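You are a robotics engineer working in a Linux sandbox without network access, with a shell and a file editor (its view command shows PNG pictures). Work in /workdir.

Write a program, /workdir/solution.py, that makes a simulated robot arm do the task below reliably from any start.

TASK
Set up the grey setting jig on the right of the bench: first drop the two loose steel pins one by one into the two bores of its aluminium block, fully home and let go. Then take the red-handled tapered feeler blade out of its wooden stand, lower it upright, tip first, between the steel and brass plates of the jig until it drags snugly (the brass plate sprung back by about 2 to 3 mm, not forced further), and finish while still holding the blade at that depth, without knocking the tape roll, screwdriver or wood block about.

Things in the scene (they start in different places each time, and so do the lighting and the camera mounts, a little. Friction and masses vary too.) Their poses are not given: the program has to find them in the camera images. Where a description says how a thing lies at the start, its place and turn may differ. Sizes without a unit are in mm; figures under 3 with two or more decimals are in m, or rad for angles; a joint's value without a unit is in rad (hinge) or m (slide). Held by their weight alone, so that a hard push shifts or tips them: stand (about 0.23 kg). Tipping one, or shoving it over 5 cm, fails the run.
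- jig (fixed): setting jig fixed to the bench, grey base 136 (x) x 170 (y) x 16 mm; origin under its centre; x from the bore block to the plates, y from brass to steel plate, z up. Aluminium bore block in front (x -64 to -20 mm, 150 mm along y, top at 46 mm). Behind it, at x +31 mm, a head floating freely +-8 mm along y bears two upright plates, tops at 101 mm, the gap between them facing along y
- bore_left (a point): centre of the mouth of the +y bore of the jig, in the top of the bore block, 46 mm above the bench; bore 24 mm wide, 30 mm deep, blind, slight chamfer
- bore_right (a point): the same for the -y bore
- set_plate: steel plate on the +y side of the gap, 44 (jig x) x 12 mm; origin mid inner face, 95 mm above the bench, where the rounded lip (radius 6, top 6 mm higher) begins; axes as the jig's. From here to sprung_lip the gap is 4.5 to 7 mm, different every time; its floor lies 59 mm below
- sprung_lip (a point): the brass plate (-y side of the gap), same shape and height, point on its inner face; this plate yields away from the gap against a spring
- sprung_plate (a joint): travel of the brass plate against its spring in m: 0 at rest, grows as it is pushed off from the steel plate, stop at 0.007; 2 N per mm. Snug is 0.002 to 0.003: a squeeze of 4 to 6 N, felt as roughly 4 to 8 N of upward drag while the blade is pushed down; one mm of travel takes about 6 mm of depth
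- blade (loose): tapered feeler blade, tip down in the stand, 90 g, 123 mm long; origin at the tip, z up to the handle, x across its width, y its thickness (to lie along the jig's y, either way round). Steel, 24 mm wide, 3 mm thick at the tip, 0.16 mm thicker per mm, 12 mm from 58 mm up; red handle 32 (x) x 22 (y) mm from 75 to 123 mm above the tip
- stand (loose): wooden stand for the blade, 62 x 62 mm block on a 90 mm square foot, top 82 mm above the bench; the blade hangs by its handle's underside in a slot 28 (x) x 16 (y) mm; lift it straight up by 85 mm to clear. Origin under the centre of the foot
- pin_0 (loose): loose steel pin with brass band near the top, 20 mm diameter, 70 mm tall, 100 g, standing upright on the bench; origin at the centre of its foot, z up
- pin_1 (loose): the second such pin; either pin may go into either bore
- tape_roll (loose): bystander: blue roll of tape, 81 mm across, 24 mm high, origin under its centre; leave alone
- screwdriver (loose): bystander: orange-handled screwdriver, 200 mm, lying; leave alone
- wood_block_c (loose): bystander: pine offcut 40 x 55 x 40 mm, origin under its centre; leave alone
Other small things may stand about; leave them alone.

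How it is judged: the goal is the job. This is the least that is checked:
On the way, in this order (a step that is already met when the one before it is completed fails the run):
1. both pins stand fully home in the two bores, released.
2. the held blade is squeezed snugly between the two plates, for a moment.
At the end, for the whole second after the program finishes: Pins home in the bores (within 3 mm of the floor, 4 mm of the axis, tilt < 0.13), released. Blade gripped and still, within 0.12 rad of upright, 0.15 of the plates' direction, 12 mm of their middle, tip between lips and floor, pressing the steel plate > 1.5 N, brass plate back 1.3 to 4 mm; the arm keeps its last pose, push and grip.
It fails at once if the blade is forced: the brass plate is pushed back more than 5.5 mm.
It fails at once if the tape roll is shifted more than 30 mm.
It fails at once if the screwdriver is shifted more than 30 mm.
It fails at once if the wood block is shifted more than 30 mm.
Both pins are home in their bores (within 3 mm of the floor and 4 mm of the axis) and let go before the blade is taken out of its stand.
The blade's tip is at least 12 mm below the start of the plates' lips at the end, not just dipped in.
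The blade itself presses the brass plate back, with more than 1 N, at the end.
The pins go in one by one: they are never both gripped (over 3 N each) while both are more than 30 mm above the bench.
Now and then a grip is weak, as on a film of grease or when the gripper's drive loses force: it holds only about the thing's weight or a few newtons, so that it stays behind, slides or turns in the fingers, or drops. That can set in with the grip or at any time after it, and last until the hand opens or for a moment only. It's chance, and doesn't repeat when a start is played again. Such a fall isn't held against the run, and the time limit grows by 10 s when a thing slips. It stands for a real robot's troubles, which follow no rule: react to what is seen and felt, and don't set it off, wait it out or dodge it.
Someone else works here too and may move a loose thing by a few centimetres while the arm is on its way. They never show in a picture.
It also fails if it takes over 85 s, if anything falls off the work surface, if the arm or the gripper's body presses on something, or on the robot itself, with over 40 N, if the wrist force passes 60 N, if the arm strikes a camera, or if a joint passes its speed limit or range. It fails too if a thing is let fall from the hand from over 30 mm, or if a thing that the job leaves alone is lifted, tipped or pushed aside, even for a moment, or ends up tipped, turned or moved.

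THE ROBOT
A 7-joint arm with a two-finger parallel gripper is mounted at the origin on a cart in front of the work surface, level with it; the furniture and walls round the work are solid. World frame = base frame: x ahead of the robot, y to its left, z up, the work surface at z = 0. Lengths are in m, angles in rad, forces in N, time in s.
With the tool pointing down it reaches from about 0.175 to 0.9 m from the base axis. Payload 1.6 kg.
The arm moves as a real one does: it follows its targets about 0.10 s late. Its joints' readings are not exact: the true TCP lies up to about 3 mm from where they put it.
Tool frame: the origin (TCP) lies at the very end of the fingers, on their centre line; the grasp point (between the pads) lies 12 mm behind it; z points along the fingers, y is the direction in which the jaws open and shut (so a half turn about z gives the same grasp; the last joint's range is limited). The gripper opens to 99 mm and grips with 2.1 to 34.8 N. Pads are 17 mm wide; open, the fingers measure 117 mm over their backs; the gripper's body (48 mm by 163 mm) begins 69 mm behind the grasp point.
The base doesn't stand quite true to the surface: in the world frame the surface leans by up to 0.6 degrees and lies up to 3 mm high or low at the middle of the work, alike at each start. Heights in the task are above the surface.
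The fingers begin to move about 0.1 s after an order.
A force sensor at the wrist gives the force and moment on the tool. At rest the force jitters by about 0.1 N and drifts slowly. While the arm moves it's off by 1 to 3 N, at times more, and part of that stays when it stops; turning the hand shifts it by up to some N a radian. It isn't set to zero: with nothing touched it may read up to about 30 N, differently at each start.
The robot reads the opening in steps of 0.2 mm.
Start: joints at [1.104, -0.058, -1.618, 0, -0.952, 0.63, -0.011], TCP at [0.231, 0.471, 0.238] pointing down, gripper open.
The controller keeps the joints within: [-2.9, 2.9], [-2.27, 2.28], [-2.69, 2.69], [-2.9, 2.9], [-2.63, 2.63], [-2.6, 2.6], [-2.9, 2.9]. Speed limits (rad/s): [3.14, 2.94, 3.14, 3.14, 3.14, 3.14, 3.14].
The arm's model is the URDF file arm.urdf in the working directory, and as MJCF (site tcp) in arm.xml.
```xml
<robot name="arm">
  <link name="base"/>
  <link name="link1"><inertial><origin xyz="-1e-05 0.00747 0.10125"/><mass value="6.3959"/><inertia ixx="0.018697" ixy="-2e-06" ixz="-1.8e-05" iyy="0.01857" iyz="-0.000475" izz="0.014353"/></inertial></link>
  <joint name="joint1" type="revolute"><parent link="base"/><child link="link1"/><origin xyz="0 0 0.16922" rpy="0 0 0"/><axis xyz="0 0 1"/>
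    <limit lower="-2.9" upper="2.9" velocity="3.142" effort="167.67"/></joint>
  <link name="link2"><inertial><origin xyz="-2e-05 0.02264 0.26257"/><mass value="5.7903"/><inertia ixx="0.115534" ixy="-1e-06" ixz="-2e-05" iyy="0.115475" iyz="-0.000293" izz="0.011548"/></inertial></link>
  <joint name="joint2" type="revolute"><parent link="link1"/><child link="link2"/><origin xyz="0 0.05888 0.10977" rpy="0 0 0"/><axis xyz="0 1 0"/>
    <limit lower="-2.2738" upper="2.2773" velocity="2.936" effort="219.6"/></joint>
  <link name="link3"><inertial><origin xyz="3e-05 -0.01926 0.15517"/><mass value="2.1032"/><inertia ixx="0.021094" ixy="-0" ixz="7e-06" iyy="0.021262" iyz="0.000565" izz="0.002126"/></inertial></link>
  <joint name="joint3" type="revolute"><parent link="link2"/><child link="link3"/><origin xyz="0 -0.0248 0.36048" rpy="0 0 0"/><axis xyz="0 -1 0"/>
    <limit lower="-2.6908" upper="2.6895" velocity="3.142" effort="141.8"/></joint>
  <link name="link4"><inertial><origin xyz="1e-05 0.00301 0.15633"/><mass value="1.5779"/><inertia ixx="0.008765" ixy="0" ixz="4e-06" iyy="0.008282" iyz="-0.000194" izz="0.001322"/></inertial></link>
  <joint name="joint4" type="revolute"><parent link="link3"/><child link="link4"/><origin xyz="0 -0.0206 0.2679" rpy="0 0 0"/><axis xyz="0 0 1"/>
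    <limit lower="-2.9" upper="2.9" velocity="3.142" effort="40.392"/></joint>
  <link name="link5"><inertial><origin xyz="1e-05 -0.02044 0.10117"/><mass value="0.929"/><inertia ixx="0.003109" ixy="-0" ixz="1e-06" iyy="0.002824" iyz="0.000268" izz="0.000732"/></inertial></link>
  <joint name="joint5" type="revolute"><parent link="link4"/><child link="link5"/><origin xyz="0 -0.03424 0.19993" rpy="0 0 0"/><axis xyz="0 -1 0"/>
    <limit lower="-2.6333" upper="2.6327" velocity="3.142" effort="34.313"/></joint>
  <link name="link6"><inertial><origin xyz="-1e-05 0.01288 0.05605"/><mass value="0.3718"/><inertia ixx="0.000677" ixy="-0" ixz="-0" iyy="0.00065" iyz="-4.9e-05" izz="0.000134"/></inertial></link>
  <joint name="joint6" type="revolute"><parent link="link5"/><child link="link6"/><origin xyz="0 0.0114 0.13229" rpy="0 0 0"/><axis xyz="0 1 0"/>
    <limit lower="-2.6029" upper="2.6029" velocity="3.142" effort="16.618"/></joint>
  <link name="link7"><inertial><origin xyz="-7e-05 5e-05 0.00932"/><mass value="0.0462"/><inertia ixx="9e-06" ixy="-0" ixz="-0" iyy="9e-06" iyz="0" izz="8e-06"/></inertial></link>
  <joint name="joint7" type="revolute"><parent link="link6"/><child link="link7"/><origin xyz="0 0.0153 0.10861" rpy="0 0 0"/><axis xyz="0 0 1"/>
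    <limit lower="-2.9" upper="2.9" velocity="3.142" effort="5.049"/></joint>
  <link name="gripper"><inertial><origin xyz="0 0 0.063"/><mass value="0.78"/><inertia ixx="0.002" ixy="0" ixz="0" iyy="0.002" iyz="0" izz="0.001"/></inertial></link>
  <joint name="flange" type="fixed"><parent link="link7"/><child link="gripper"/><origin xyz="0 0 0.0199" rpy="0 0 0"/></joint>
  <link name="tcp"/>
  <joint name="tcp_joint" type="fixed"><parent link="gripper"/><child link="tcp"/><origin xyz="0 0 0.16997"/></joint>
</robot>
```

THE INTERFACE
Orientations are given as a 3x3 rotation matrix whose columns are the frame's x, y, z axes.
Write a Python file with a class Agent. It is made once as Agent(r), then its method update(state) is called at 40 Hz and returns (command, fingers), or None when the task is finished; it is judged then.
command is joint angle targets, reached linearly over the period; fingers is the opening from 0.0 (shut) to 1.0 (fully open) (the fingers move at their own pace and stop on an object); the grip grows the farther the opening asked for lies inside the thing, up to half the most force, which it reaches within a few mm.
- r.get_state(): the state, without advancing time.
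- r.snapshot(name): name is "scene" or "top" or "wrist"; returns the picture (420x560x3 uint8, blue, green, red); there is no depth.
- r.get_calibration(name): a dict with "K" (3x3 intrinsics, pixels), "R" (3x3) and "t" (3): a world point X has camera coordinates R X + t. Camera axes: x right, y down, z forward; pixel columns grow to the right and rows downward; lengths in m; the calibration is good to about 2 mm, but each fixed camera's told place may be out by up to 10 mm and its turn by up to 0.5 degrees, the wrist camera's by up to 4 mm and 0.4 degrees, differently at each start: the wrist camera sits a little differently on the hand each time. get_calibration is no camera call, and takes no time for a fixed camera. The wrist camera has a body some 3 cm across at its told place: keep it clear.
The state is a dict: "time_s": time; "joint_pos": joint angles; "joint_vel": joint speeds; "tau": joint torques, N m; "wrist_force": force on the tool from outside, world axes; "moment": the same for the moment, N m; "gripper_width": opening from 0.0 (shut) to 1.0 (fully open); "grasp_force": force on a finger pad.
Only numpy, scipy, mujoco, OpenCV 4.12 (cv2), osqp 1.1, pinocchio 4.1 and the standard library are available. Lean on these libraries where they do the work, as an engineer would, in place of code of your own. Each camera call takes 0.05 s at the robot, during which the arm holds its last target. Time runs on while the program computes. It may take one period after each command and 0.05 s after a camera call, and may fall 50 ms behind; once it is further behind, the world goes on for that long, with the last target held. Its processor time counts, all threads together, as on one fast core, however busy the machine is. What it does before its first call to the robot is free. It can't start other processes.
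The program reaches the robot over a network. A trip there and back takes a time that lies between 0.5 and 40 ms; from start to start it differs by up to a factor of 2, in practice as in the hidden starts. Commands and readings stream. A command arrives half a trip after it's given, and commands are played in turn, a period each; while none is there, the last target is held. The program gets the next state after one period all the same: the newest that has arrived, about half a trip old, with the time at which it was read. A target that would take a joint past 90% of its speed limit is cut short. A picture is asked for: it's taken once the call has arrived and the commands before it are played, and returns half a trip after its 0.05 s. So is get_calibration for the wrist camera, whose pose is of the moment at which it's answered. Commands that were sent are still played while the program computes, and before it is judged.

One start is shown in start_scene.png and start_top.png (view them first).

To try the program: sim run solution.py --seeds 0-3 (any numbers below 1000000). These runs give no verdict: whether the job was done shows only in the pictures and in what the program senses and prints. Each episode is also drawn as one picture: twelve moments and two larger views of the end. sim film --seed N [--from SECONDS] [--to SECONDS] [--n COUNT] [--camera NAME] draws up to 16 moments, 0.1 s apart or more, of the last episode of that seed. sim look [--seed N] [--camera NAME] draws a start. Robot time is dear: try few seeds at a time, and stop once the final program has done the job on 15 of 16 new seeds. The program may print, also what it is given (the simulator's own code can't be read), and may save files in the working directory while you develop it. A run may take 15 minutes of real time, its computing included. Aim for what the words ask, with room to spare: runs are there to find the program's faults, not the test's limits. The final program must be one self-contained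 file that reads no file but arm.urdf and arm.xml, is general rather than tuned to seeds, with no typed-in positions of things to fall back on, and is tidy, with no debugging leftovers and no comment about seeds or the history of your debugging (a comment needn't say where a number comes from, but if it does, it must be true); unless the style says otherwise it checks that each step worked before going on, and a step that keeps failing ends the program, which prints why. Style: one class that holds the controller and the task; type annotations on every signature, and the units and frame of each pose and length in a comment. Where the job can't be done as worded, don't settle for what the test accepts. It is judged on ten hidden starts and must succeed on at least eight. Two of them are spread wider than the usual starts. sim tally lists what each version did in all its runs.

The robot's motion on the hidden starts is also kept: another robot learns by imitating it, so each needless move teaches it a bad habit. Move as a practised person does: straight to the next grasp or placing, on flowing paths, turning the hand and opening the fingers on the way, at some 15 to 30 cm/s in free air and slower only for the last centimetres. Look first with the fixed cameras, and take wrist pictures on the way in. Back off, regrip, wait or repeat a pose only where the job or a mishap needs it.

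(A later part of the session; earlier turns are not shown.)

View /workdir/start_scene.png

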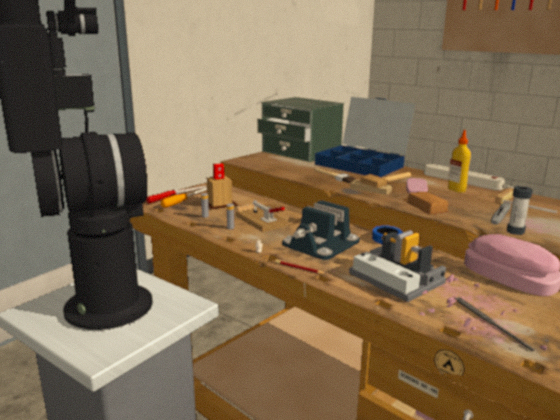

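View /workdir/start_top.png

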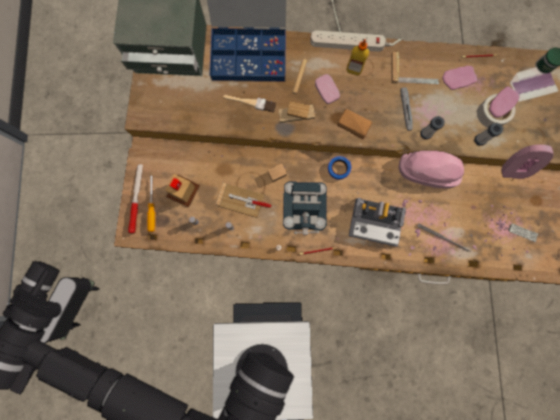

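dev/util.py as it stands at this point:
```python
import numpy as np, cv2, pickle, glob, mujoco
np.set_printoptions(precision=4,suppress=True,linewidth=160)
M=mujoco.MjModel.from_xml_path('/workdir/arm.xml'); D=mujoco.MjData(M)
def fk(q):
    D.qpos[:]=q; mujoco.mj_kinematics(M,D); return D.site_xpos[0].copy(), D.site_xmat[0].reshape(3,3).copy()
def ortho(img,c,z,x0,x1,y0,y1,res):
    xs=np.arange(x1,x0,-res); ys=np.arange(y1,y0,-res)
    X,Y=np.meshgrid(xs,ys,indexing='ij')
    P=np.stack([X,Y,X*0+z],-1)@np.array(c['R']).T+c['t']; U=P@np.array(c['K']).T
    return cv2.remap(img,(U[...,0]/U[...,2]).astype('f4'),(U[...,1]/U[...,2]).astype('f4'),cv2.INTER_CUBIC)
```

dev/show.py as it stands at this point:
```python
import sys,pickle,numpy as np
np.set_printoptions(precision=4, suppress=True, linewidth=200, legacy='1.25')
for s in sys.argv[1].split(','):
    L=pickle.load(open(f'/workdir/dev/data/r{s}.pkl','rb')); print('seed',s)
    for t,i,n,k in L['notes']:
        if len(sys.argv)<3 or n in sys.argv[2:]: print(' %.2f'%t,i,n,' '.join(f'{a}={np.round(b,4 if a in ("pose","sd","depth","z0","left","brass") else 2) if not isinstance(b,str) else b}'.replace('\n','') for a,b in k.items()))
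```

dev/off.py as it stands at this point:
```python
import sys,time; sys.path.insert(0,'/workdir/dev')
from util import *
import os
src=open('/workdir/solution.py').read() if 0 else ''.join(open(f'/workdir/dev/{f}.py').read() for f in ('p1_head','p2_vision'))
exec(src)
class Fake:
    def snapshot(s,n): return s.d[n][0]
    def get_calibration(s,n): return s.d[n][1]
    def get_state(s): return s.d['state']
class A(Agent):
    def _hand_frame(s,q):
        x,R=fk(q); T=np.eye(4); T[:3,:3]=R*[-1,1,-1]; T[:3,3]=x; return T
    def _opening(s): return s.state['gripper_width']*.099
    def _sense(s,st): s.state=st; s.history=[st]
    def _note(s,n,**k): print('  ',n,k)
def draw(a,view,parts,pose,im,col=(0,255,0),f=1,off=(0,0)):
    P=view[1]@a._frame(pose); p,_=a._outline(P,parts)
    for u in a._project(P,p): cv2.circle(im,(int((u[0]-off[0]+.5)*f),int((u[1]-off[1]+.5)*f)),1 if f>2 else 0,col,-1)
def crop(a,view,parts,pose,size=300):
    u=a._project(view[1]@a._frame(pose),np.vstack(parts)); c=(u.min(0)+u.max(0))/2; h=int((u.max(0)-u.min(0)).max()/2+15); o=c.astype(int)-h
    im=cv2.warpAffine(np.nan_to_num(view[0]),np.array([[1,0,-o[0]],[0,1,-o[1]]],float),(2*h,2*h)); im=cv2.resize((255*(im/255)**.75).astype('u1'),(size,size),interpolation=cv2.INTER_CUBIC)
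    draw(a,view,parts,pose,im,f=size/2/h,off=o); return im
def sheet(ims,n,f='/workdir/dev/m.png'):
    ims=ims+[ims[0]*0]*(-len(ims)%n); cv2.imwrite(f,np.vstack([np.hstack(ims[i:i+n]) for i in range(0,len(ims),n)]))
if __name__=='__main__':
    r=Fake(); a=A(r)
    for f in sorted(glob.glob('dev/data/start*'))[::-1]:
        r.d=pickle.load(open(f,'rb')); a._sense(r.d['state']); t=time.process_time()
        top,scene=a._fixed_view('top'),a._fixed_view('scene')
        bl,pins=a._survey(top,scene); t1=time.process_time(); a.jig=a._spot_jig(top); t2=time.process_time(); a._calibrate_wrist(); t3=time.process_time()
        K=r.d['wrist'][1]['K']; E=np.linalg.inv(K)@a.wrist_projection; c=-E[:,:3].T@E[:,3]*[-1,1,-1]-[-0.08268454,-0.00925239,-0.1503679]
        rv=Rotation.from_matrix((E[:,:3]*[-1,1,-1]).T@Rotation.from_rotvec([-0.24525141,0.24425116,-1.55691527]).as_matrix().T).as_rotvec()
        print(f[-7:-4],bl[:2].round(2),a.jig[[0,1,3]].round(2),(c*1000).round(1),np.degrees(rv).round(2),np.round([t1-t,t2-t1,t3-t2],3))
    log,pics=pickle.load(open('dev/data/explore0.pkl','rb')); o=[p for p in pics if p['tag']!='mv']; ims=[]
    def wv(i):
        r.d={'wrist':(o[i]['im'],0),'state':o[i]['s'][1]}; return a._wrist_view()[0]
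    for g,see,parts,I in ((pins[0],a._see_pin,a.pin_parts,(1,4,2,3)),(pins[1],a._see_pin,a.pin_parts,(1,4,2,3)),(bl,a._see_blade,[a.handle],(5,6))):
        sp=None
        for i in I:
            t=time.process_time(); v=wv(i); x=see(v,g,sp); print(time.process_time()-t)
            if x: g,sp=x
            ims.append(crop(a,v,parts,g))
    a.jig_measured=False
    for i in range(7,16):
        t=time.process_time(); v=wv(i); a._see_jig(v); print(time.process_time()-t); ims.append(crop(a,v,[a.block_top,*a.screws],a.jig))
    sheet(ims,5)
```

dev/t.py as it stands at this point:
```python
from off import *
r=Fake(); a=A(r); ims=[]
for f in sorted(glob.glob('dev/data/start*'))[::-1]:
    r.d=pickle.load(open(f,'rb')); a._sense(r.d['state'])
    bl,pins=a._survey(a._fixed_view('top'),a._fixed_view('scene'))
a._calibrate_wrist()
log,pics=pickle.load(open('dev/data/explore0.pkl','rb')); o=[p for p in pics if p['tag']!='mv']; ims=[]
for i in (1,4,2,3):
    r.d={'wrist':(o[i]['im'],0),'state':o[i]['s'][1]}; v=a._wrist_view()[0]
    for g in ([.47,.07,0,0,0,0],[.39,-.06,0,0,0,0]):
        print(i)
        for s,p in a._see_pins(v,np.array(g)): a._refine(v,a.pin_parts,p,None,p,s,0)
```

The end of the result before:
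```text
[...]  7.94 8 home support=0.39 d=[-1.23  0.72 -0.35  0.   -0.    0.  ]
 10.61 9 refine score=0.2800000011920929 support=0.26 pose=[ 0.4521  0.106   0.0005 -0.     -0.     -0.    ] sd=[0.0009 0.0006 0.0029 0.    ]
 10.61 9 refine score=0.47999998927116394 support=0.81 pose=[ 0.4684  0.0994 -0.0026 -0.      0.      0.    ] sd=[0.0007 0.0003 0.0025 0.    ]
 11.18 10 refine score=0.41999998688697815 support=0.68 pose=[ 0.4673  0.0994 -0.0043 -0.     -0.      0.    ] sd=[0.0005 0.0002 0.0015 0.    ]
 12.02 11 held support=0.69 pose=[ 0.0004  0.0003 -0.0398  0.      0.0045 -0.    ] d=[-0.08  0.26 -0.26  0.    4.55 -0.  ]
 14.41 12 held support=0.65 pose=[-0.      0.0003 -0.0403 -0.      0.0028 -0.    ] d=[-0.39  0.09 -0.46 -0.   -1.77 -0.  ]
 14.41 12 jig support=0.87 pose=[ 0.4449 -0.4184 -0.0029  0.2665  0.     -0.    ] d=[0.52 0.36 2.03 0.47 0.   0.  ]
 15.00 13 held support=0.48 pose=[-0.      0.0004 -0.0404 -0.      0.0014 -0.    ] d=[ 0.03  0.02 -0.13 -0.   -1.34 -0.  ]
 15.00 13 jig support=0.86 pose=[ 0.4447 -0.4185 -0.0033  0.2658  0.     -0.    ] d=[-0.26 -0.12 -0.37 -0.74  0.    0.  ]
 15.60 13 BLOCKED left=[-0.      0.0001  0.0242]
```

```bash
cd /workdir; cat > dev/tr.py <<'E'
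import sys; from util import *
L=pickle.load(open(f'/workdir/dev/data/r{sys.argv[1]}.pkl','rb'))
for st,p,j in L['log'][::int(sys.argv[4]) if len(sys.argv)>4 else 1]:
    if float(sys.argv[2])<=st['time_s']<=float(sys.argv[3]):
        x,R=fk(st['joint_pos']); print('%.2f'%st['time_s'],np.round(x*1000,1),np.round((p[:3]-x)*1000,1),np.round(st['wrist_force'],1),'w %.1f/%.0f g %.1f'%(st['gripper_width']*99,j*1000,st['grasp_force']))
E
cat > dev/pics.py <<'E'
import sys; from util import *
ims=[]
for a in sys.argv[1:]:
    s,I=a.split(':'); L=pickle.load(open(f'/workdir/dev/data/r{s}.pkl','rb'))
    for i in I.split(','):
        p=L['pics'][int(i)]; im=p['im'].copy(); cv2.putText(im,f"{s}:{i} t={p['t']:.1f}",(5,410),0,.6,(0,255,0)); ims.append(im)
n=3; ims+=[ims[0]*0]*(-len(ims)%n); cv2.imwrite('/workdir/dev/m.png',np.vstack([np.hstack(ims[i:i+n]) for i in range(0,len(ims),n)]))
E
python3 dev/tr.py 0 18.5 20 2;echo; python3 dev/tr.py 1 15 16; echo; python3 dev/tr.py 1 2.4 3.6 2; python3 dev/pics.py 0:4,5,7,8,13,16 1:6,7,13
```

View /workdir/dev/m.png

```text
18.56 [636.6 228.3 139. ] [-0.4  0.6 -4.4] [  8.7   2.5 -11.2] w 48.0/48 g 0.0
18.68 [636.2 228.6 136.5] [-0.8 -0.  -4.1] [  9.9   2.8 -11.8] w 48.0/48 g 0.0
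18.73 [636.3 228.7 135.9] [-1.5 -0.9 -7.4] [  9.7   3.  -11.5] w 48.0/48 g 0.0
18.77 [636.4 228.7 134.7] [ -2.   -1.9 -12.5] [  9.9   2.8 -10.7] w 48.0/48 g 0.0
18.82 [636.1 228.6 132.2] [ -1.9  -2.6 -17.7] [  9.6   4.1 -11.1] w 48.0/48 g 0.0
18.88 [635.7 228.3 128. ] [ -1.4  -2.7 -21.1] [  9.5   4.  -11.1] w 48.0/48 g 0.0
18.93 [635.2 227.7 121.7] [ -0.8  -2.2 -22.4] [ 10.2   3.  -11. ] w 48.0/48 g 0.0
18.98 [634.6 226.8 113.8] [ -0.1  -1.4 -21.7] [  9.1   2.8 -12. ] w 48.0/48 g 0.0
19.02 [634.1 226.1 105.1] [  0.4  -0.7 -18.8] [  9.    2.4 -11.9] w 48.0/48 g 0.0
19.07 [633.8 225.7  96.6] [  0.8  -0.2 -13.3] [  8.6   2.6 -12.8] w 48.0/48 g 0.0
19.12 [633.4 225.4  88.9] [ 1.1  0.1 -6.5] [  8.9   2.  -11.8] w 48.0/10 g 0.0
19.18 [632.9 225.1  83.1] [ 1.6  0.4 -0.7] [  9.2   3.1 -12.1] w 48.0/10 g 0.0

15.03 [ 390.7 -384.    94.7] [ 1.9 -2.3  0.6] [-3.8 -8.4 -5.1] w 19.5/8 g 17.4
15.05 [ 390.8 -384.1   93.8] [ 1.7 -2.3  1.1] [-4.  -7.3 -4.9] w 19.5/8 g 17.4
15.07 [ 391.1 -384.4   93.6] [ 1.5 -2.   0.9] [-3.7 -7.7 -4.1] w 19.5/8 g 17.4
15.10 [ 391.4 -384.8   93.7] [ 1.1 -1.6  0.1] [-4.  -8.2 -4. ] w 19.5/8 g 17.4
15.12 [ 391.8 -385.3   93.9] [ 0.7 -1.2 -1. ] [-3.9 -8.  -4. ] w 19.5/8 g 17.4
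15.15 [ 392.1 -385.6   94.2] [ 0.4 -0.8 -2.3] [-3.9 -8.2 -4. ] w 19.5/8 g 17.4
15.18 [ 392.4 -386.    94.4] [ 0.1 -0.4 -3.7] [-3.9 -7.9 -3.9] w 19.5/8 g 17.4
15.20 [ 392.7 -386.3   94.5] [-0.2 -0.1 -5. ] [-4.  -8.  -4.2] w 19.5/8 g 17.4
15.22 [ 393.  -386.6   94.5] [-0.5  0.2 -6.1] [-3.9 -7.7 -4. ] w 19.5/8 g 17.4
15.25 [ 393.3 -387.    94.3] [-0.9  0.5 -7.1] [-3.9 -7.6 -3.8] w 19.5/8 g 17.4
15.28 [ 393.5 -387.3   93.9] [-1.1  0.8 -7.8] [-4.  -7.3 -3.8] w 19.5/8 g 17.4
15.30 [ 393.6 -387.5   93.2] [-1.3  1.  -8.2] [-4.1 -7.4 -3.9] w 19.5/8 g 17.4
15.32 [ 393.7 -387.5   92.2] [-1.3  1.  -8.4] [-3.6 -7.9 -4. ] w 19.5/8 g 17.4
15.35 [ 393.6 -387.5   91. ] [-1.2  1.  -8.3] [-3.4 -8.1 -3.5] w 19.5/8 g 17.4
15.38 [ 393.4 -387.3   89.6] [-1.   0.8 -8. ] [-3.1 -8.5 -4. ] w 19.5/8 g 17.4
15.40 [ 393.2 -387.2   88.2] [-0.8  0.7 -7.7] [-3.4 -7.8 -3.5] w 19.5/8 g 17.4
15.43 [ 393.  -387.    86.6] [-0.6  0.5 -7.3] [-3.7 -8.3 -3.1] w 19.5/8 g 17.4
15.45 [ 392.8 -386.8   85.1] [-0.4  0.3 -6.9] [-4.2 -7.9 -3.8] w 19.5/8 g 17.4
15.47 [ 392.6 -386.7   83.7] [-0.3  0.2 -6.6] [-3.8 -8.1 -3.7] w 19.5/8 g 17.4
15.50 [ 392.5 -386.5   82.3] [-0.1  0.1 -6.3] [-3.7 -7.6 -4.1] w 19.5/8 g 17.4
15.53 [ 392.4 -386.5   80.9] [-0.1 -0.  -6.1] [-4.2 -7.3 -3.8] w 19.5/8 g 17.4
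15.55 [ 392.4 -386.4   79.7] [-0.  -0.1 -5.9] [-4.2 -7.6 -3.9] w 19.5/8 g 17.4
15.57 [ 392.4 -386.4   78.4] [ 0.  -0.1 -5.8] [-4.2 -7.7 -4.1] w 19.5/8 g 17.4
15.60 [ 392.3 -386.4   77.3] [0. 0. 0.] [-4.6 -7.9  1.5] w 19.5/8 g 17.4

2.42 [464.3 206.1  82.8] [ -1.9  -0.6 -20.2] [-3.7 -8.1 -1.7] w 48.0/48 g 0.0
2.47 [464.7 206.2  77.1] [ -2.3  -0.6 -22.1] [-3.6 -8.1 -2.4] w 48.0/48 g 0.0
2.52 [464.2 206.   69.5] [ -1.8  -0.4 -21.7] [-4.  -7.3 -1.5] w 48.0/48 g 0.0
2.57 [463.4 205.6  61.1] [ -1.   -0.  -18.6] [-3.8 -7.2 -3.8] w 48.0/48 g 0.0
2.62 [462.5 205.3  52.6] [ -0.1   0.3 -12.8] [-3.3 -7.4 -1.9] w 48.0/48 g 0.0
2.67 [461.5 204.9  45.1] [ 0.8  0.7 -6. ] [-3.7 -7.5 -2.6] w 48.0/8 g 0.0
2.72 [460.7 204.6  39.7] [ 1.7  1.  -0.6] [-3.7 -8.3 -3.4] w 48.0/8 g 0.0
2.77 [460.3 204.4  37.1] [2.1 1.2 2. ] [-4.2 -7.7 -3.5] w 47.7/8 g 0.0
2.82 [460.7 204.6  36.7] [1.7 1.  2.4] [-4.1 -7.9 -2.7] w 40.6/8 g 0.0
2.87 [461.3 204.9  37.4] [1.1 0.7 1.7] [-3.8 -7.2 -3.1] w 29.4/8 g 0.0
2.92 [461.9 205.2  38.3] [0.5 0.4 0.8] [-4.  -7.8 -4. ] w 19.5/8 g 17.4
3.03 [462.6 205.7  39.6] [-0.2 -0.1  0.1] [-3.6 -7.5 -3.9] w 19.5/8 g 17.4
3.08 [462.6 205.7  39.7] [-0.3 -0.1  2. ] [-3.7 -7.8 -4.1] w 19.5/8 g 17.4
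3.13 [462.8 205.8  39.9] [-0.4 -0.2  6.2] [-4.3 -7.7 -3.9] w 19.5/8 g 17.4
3.18 [462.8 205.8  40.8] [-0.4 -0.2 12.3] [-3.6 -7.5 -4.6] w 19.5/8 g 17.4
3.23 [462.1 205.5  43.1] [ 0.3  0.1 19.7] [-3.4 -7.4 -5.6] w 19.5/8 g 17.4
3.28 [461.3 205.2  47.7] [ 1.1  0.4 27. ] [-3.5 -7.3 -5.6] w 19.5/8 g 17.4
3.33 [460.9 205.   55.3] [ 1.5  0.6 32.8] [-4.5 -7.7 -6.1] w 19.5/8 g 17.4
3.38 [461.1 205.1  65.9] [ 1.3  0.6 36.2] [-3.9 -8.9 -5.7] w 19.5/8 g 17.4
3.43 [461.7 205.3  79. ] [ 0.7  0.3 37. ] [-3.4 -8.  -3.8] w 19.5/8 g 17.4
3.48 [462.5 205.7  93.7] [-0.1 -0.3 35.8] [-3.2 -7.6 -4.9] w 19.5/8 g 17.4
3.53 [463.2 206.  108.7] [-1.  -1.8 32.6] [-6.7 -7.7 -4.3] w 19.5/8 g 17.4
3.58 [463.7 206.2 123.3] [-1.7 -5.1 27.5] [-4.3 -8.2 -5.2] w 19.5/8 g 17.4
```

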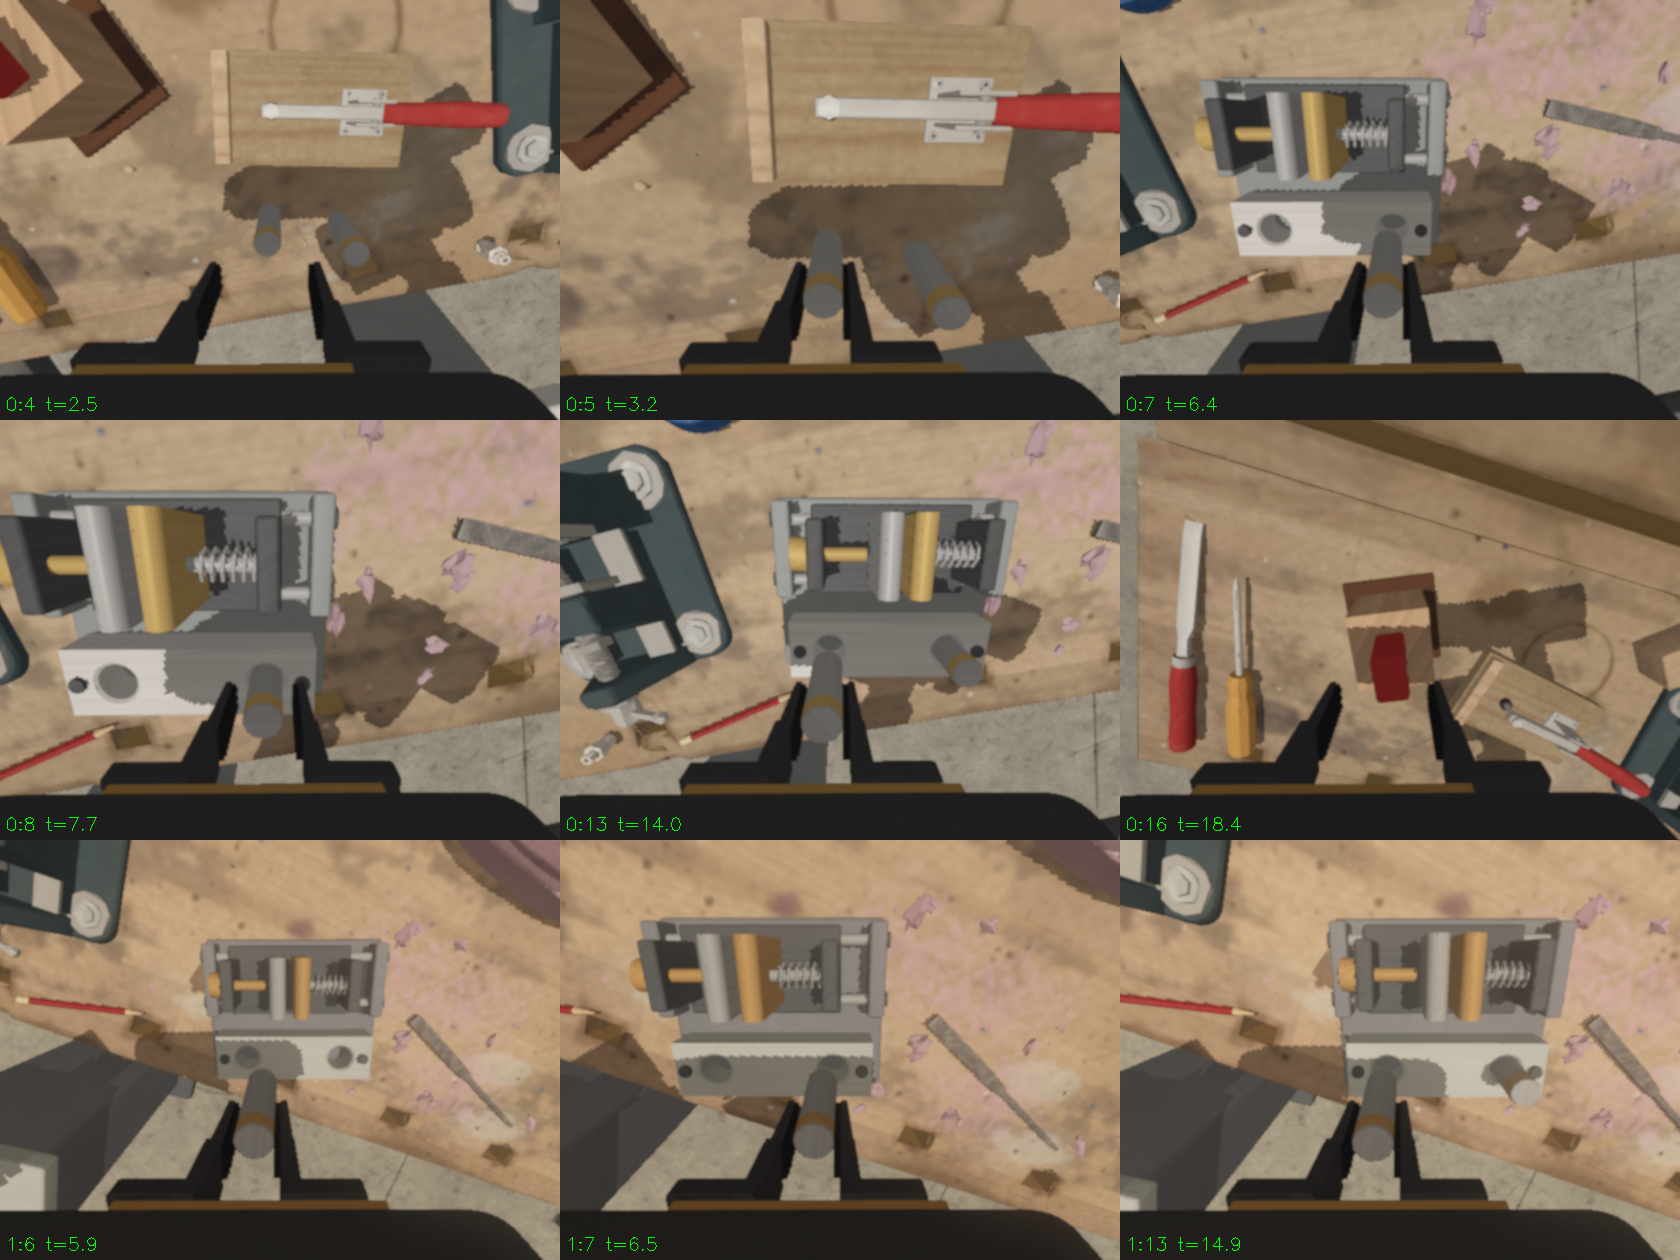

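```bash
cd /workdir; cat > dev/dyn.py <<'E'
from util import *
from scipy.interpolate import CubicSpline
from scipy.ndimage import gaussian_filter1d as G
log,pics=pickle.load(open('dev/data/explore0.pkl','rb'))
S={s['time_s']:s['joint_pos'] for s in [l[0] for l in log]+[s for p in pics for s in p['s']]}; T=np.array(sorted(S)); Q=np.array([S[t] for t in T])
tc=np.array([l[0]['time_s'] for l in log]); C=np.array([l[2] for l in log])
# command i is reached at the time of state i+1
tt=[];cc=[]
for i in range(1,len(tc)-1): tt+=[tc[i+1]-.0249,tc[i+1]]; cc+=[C[i-1],C[i]]
tt=np.array(tt);cc=np.array(cc); dt=.005; t=np.arange(.2,29.5,dt); q=CubicSpline(T,Q)(t); s=8
q0,q1=G(q,s,0),G(q,s,0,1)/dt; q2=np.gradient(q1,dt,axis=0); q3=np.gradient(q2,dt,axis=0)
Mq=[]
for a,b in zip(q0,q2):
    D.qpos[:]=a; mujoco.mj_forward(M,D); o=np.zeros(7); mujoco.mj_mulM(M,D,o,b); Mq.append(o)
Mq=np.array(Mq); F=np.zeros((7,7)); mujoco.mj_fullM(M,D,F) if 0 else None
for j in range(7):
    for d in (0,.01,.02,.03,.04):
        c=G(np.interp(t-d,tt,cc[:,j]),s); y=(c-q0[:,j])[40:-40]; o=[]
        for cols in ([q1[:,j]],[q1[:,j],q2[:,j]],[q1[:,j],q2[:,j],q3[:,j]],[q1[:,j],q2[:,j],Mq[:,j]]):
            A=np.array(cols).T[40:-40]; x=np.linalg.lstsq(A,y)[0]; o+=[np.round(x*1000,2),round(np.std(A@x-y)*1000,2),'|']
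        print(j+1,d,*o)
E
python3 dev/dyn.py
cat > dev/t.py <<'E'
from off import *
r=Fake(); a=A(r); ims=[]
for s,I in ((0,(5,11)),(1,(5,6))):
    L=pickle.load(open(f'dev/data/r{s}.pkl','rb'))
    for i in I:
        p=L['pics'][i]; pose=[k['pose'] for t,j,n,k in L['notes'] if j==i and n=='held'][0]
        ims.append(crop(a,(p['im'].astype('f4')*1.6,p['W']),a.pin_parts,pose,600))
L=pickle.load(open(f'dev/data/r0.pkl','rb'))
for i in (17,-1):
    p=L['pics'][i]; ims.append(crop(a,(p['im'].astype('f4'),p['P']),[a._box((-.031,.031),(-.031,.031),(.075,)),a.handle],np.array([.6385,.2254,.004,.29,0,0]),600))
sheet(ims,3)
E
sed -i 's/(im\/255)\*\*.75/(im.clip(0,255)\/255)**.75/' dev/off.py; python3 - <<'E'
s=open('/workdir/dev/off.py').read()
s=s.replace("('p1_head','p2_vision')","('p1_head','p4_task','p3_motion','p2_vision')"); open('/workdir/dev/off.py','w').write(s)
E
python3 dev/t.py
```

View /workdir/dev/m.png

```text
1 0 [104.88] 2.87 | [104.9    5.23] 1.13 | [105.84   5.23   0.13] 0.6 | [104.89   4.77   0.09] 1.13 |
1 0.01 [95.22] 2.4 | [95.24  4.46] 0.84 | [95.87  4.46  0.09] 0.54 | [95.23  3.87  0.11] 0.84 |
1 0.02 [85.51] 1.97 | [85.52  3.7 ] 0.64 | [85.88  3.7   0.05] 0.53 | [85.51  2.64  0.2 ] 0.64 |
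1 0.03 [75.74] 1.59 | [75.75  2.96] 0.54 | [75.87  2.96  0.02] 0.52 | [75.72  1.2   0.34] 0.54 |
1 0.04 [65.93] 1.26 | [65.93  2.26] 0.53 | [65.87  2.26 -0.01] 0.52 | [65.89 -0.35  0.5 ] 0.53 |
2 0 [101.84] 3.86 | [101.85   7.19] 1.34 | [104.37   7.19   0.22] 0.93 | [101.8   10.84  -0.29] 1.33 |
2 0.01 [92.62] 3.4 | [92.64  6.37] 1.13 | [94.46  6.37  0.16] 0.9 | [92.6   8.64 -0.18] 1.13 |
2 0.02 [83.32] 2.98 | [83.33  5.59] 0.99 | [84.52  5.59  0.1 ] 0.88 | [83.31  6.57 -0.08] 0.99 |
2 0.03 [73.92] 2.61 | [73.93  4.86] 0.91 | [74.54  4.86  0.05] 0.88 | [73.93  4.62  0.02] 0.91 |
2 0.04 [64.44] 2.29 | [64.45  4.2 ] 0.88 | [64.56  4.2   0.01] 0.87 | [64.47  2.83  0.11] 0.87 |
3 0 [104.65] 2.95 | [104.66   5.48] 1.31 | [106.79   5.48   0.19] 0.74 | [104.61   3.87   0.37] 1.3 |
3 0.01 [95.22] 2.51 | [95.23  4.71] 1.07 | [96.85  4.71  0.14] 0.7 | [95.17  2.73  0.45] 1.06 |
3 0.02 [85.71] 2.12 | [85.72  3.98] 0.9 | [86.86  3.98  0.1 ] 0.69 | [85.65  1.75  0.51] 0.88 |
3 0.03 [76.11] 1.76 | [76.12  3.29] 0.78 | [76.85  3.29  0.06] 0.69 | [76.05  0.92  0.54] 0.76 |
3 0.04 [66.44] 1.46 | [66.45  2.64] 0.72 | [66.82  2.64  0.03] 0.69 | [66.37  0.25  0.55] 0.7 |
4 0 [0.09] 0.1 | [0.09 2.15] 0.09 | [0.21 2.15 0.  ] 0.09 | [8.42 1.98 0.15] 0.09 |
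4 0.01 [0.09] 0.1 | [0.09 2.15] 0.09 | [0.21 2.15 0.  ] 0.09 | [8.42 1.98 0.15] 0.09 |
4 0.02 [0.09] 0.1 | [0.09 2.15] 0.09 | [0.21 2.15 0.  ] 0.09 | [8.42 1.98 0.15] 0.09 |
4 0.03 [0.09] 0.1 | [0.09 2.15] 0.09 | [0.21 2.15 0.  ] 0.09 | [8.42 1.98 0.15] 0.09 |
4 0.04 [0.09] 0.1 | [0.09 2.15] 0.09 | [0.21 2.15 0.  ] 0.09 | [8.42 1.98 0.15] 0.09 |
5 0 [107.67] 1.22 | [107.68   4.51] 0.71 | [109.71   4.51   0.15] 0.59 | [107.64   3.46   2.33] 0.7 |
5 0.01 [98.2] 1.04 | [98.21  3.67] 0.66 | [99.85  3.68  0.12] 0.57 | [98.17  2.6   2.38] 0.64 |
5 0.02 [88.63] 0.89 | [88.64  2.9 ] 0.62 | [89.94  2.9   0.1 ] 0.56 | [88.6   1.8   2.43] 0.6 |
5 0.03 [78.96] 0.76 | [78.97  2.18] 0.59 | [79.99  2.18  0.08] 0.56 | [78.93  1.07  2.48] 0.57 |
5 0.04 [69.2] 0.67 | [69.2   1.54] 0.58 | [70.    1.54  0.06] 0.56 | [69.16  0.4   2.53] 0.55 |
6 0 [107.44] 1.0 | [107.44   3.85] 0.5 | [108.48   3.85   0.09] 0.41 | [107.45   3.69   2.59] 0.49 |
6 0.01 [97.83] 0.8 | [97.84  2.97] 0.44 | [98.58  2.97  0.06] 0.39 | [97.85  2.83  2.24] 0.43 |
6 0.02 [88.13] 0.63 | [88.14  2.15] 0.41 | [88.64  2.15  0.04] 0.38 | [88.14  2.02  2.01] 0.4 |
6 0.03 [78.33] 0.5 | [78.34  1.39] 0.39 | [78.68  1.39  0.03] 0.38 | [78.34  1.27  1.92] 0.38 |
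6 0.04 [68.45] 0.41 | [68.45  0.7 ] 0.38 | [68.71  0.7   0.02] 0.37 | [68.46  0.58  1.96] 0.38 |
7 0 [107.21] 3.7 | [107.21   3.95] 0.42 | [107.49   3.95   0.07] 0.2 | [107.21   1.95 196.35] 0.41 |
7 0.01 [97.34] 2.76 | [97.34  2.94] 0.27 | [97.49  2.94  0.04] 0.18 | [ 97.34   1.92 100.66] 0.27 |
7 0.02 [87.43] 1.9 | [87.43  2.03] 0.19 | [87.49  2.03  0.02] 0.17 | [87.43  1.62 40.07] 0.19 |
7 0.03 [77.48] 1.14 | [77.48  1.2 ] 0.17 | [77.48  1.2   0.  ] 0.17 | [77.48  1.11  9.34] 0.17 |
7 0.04 [67.51] 0.48 | [67.51  0.48] 0.18 | [67.48  0.48 -0.01] 0.17 | [67.51  0.45  2.31] 0.18 |
```

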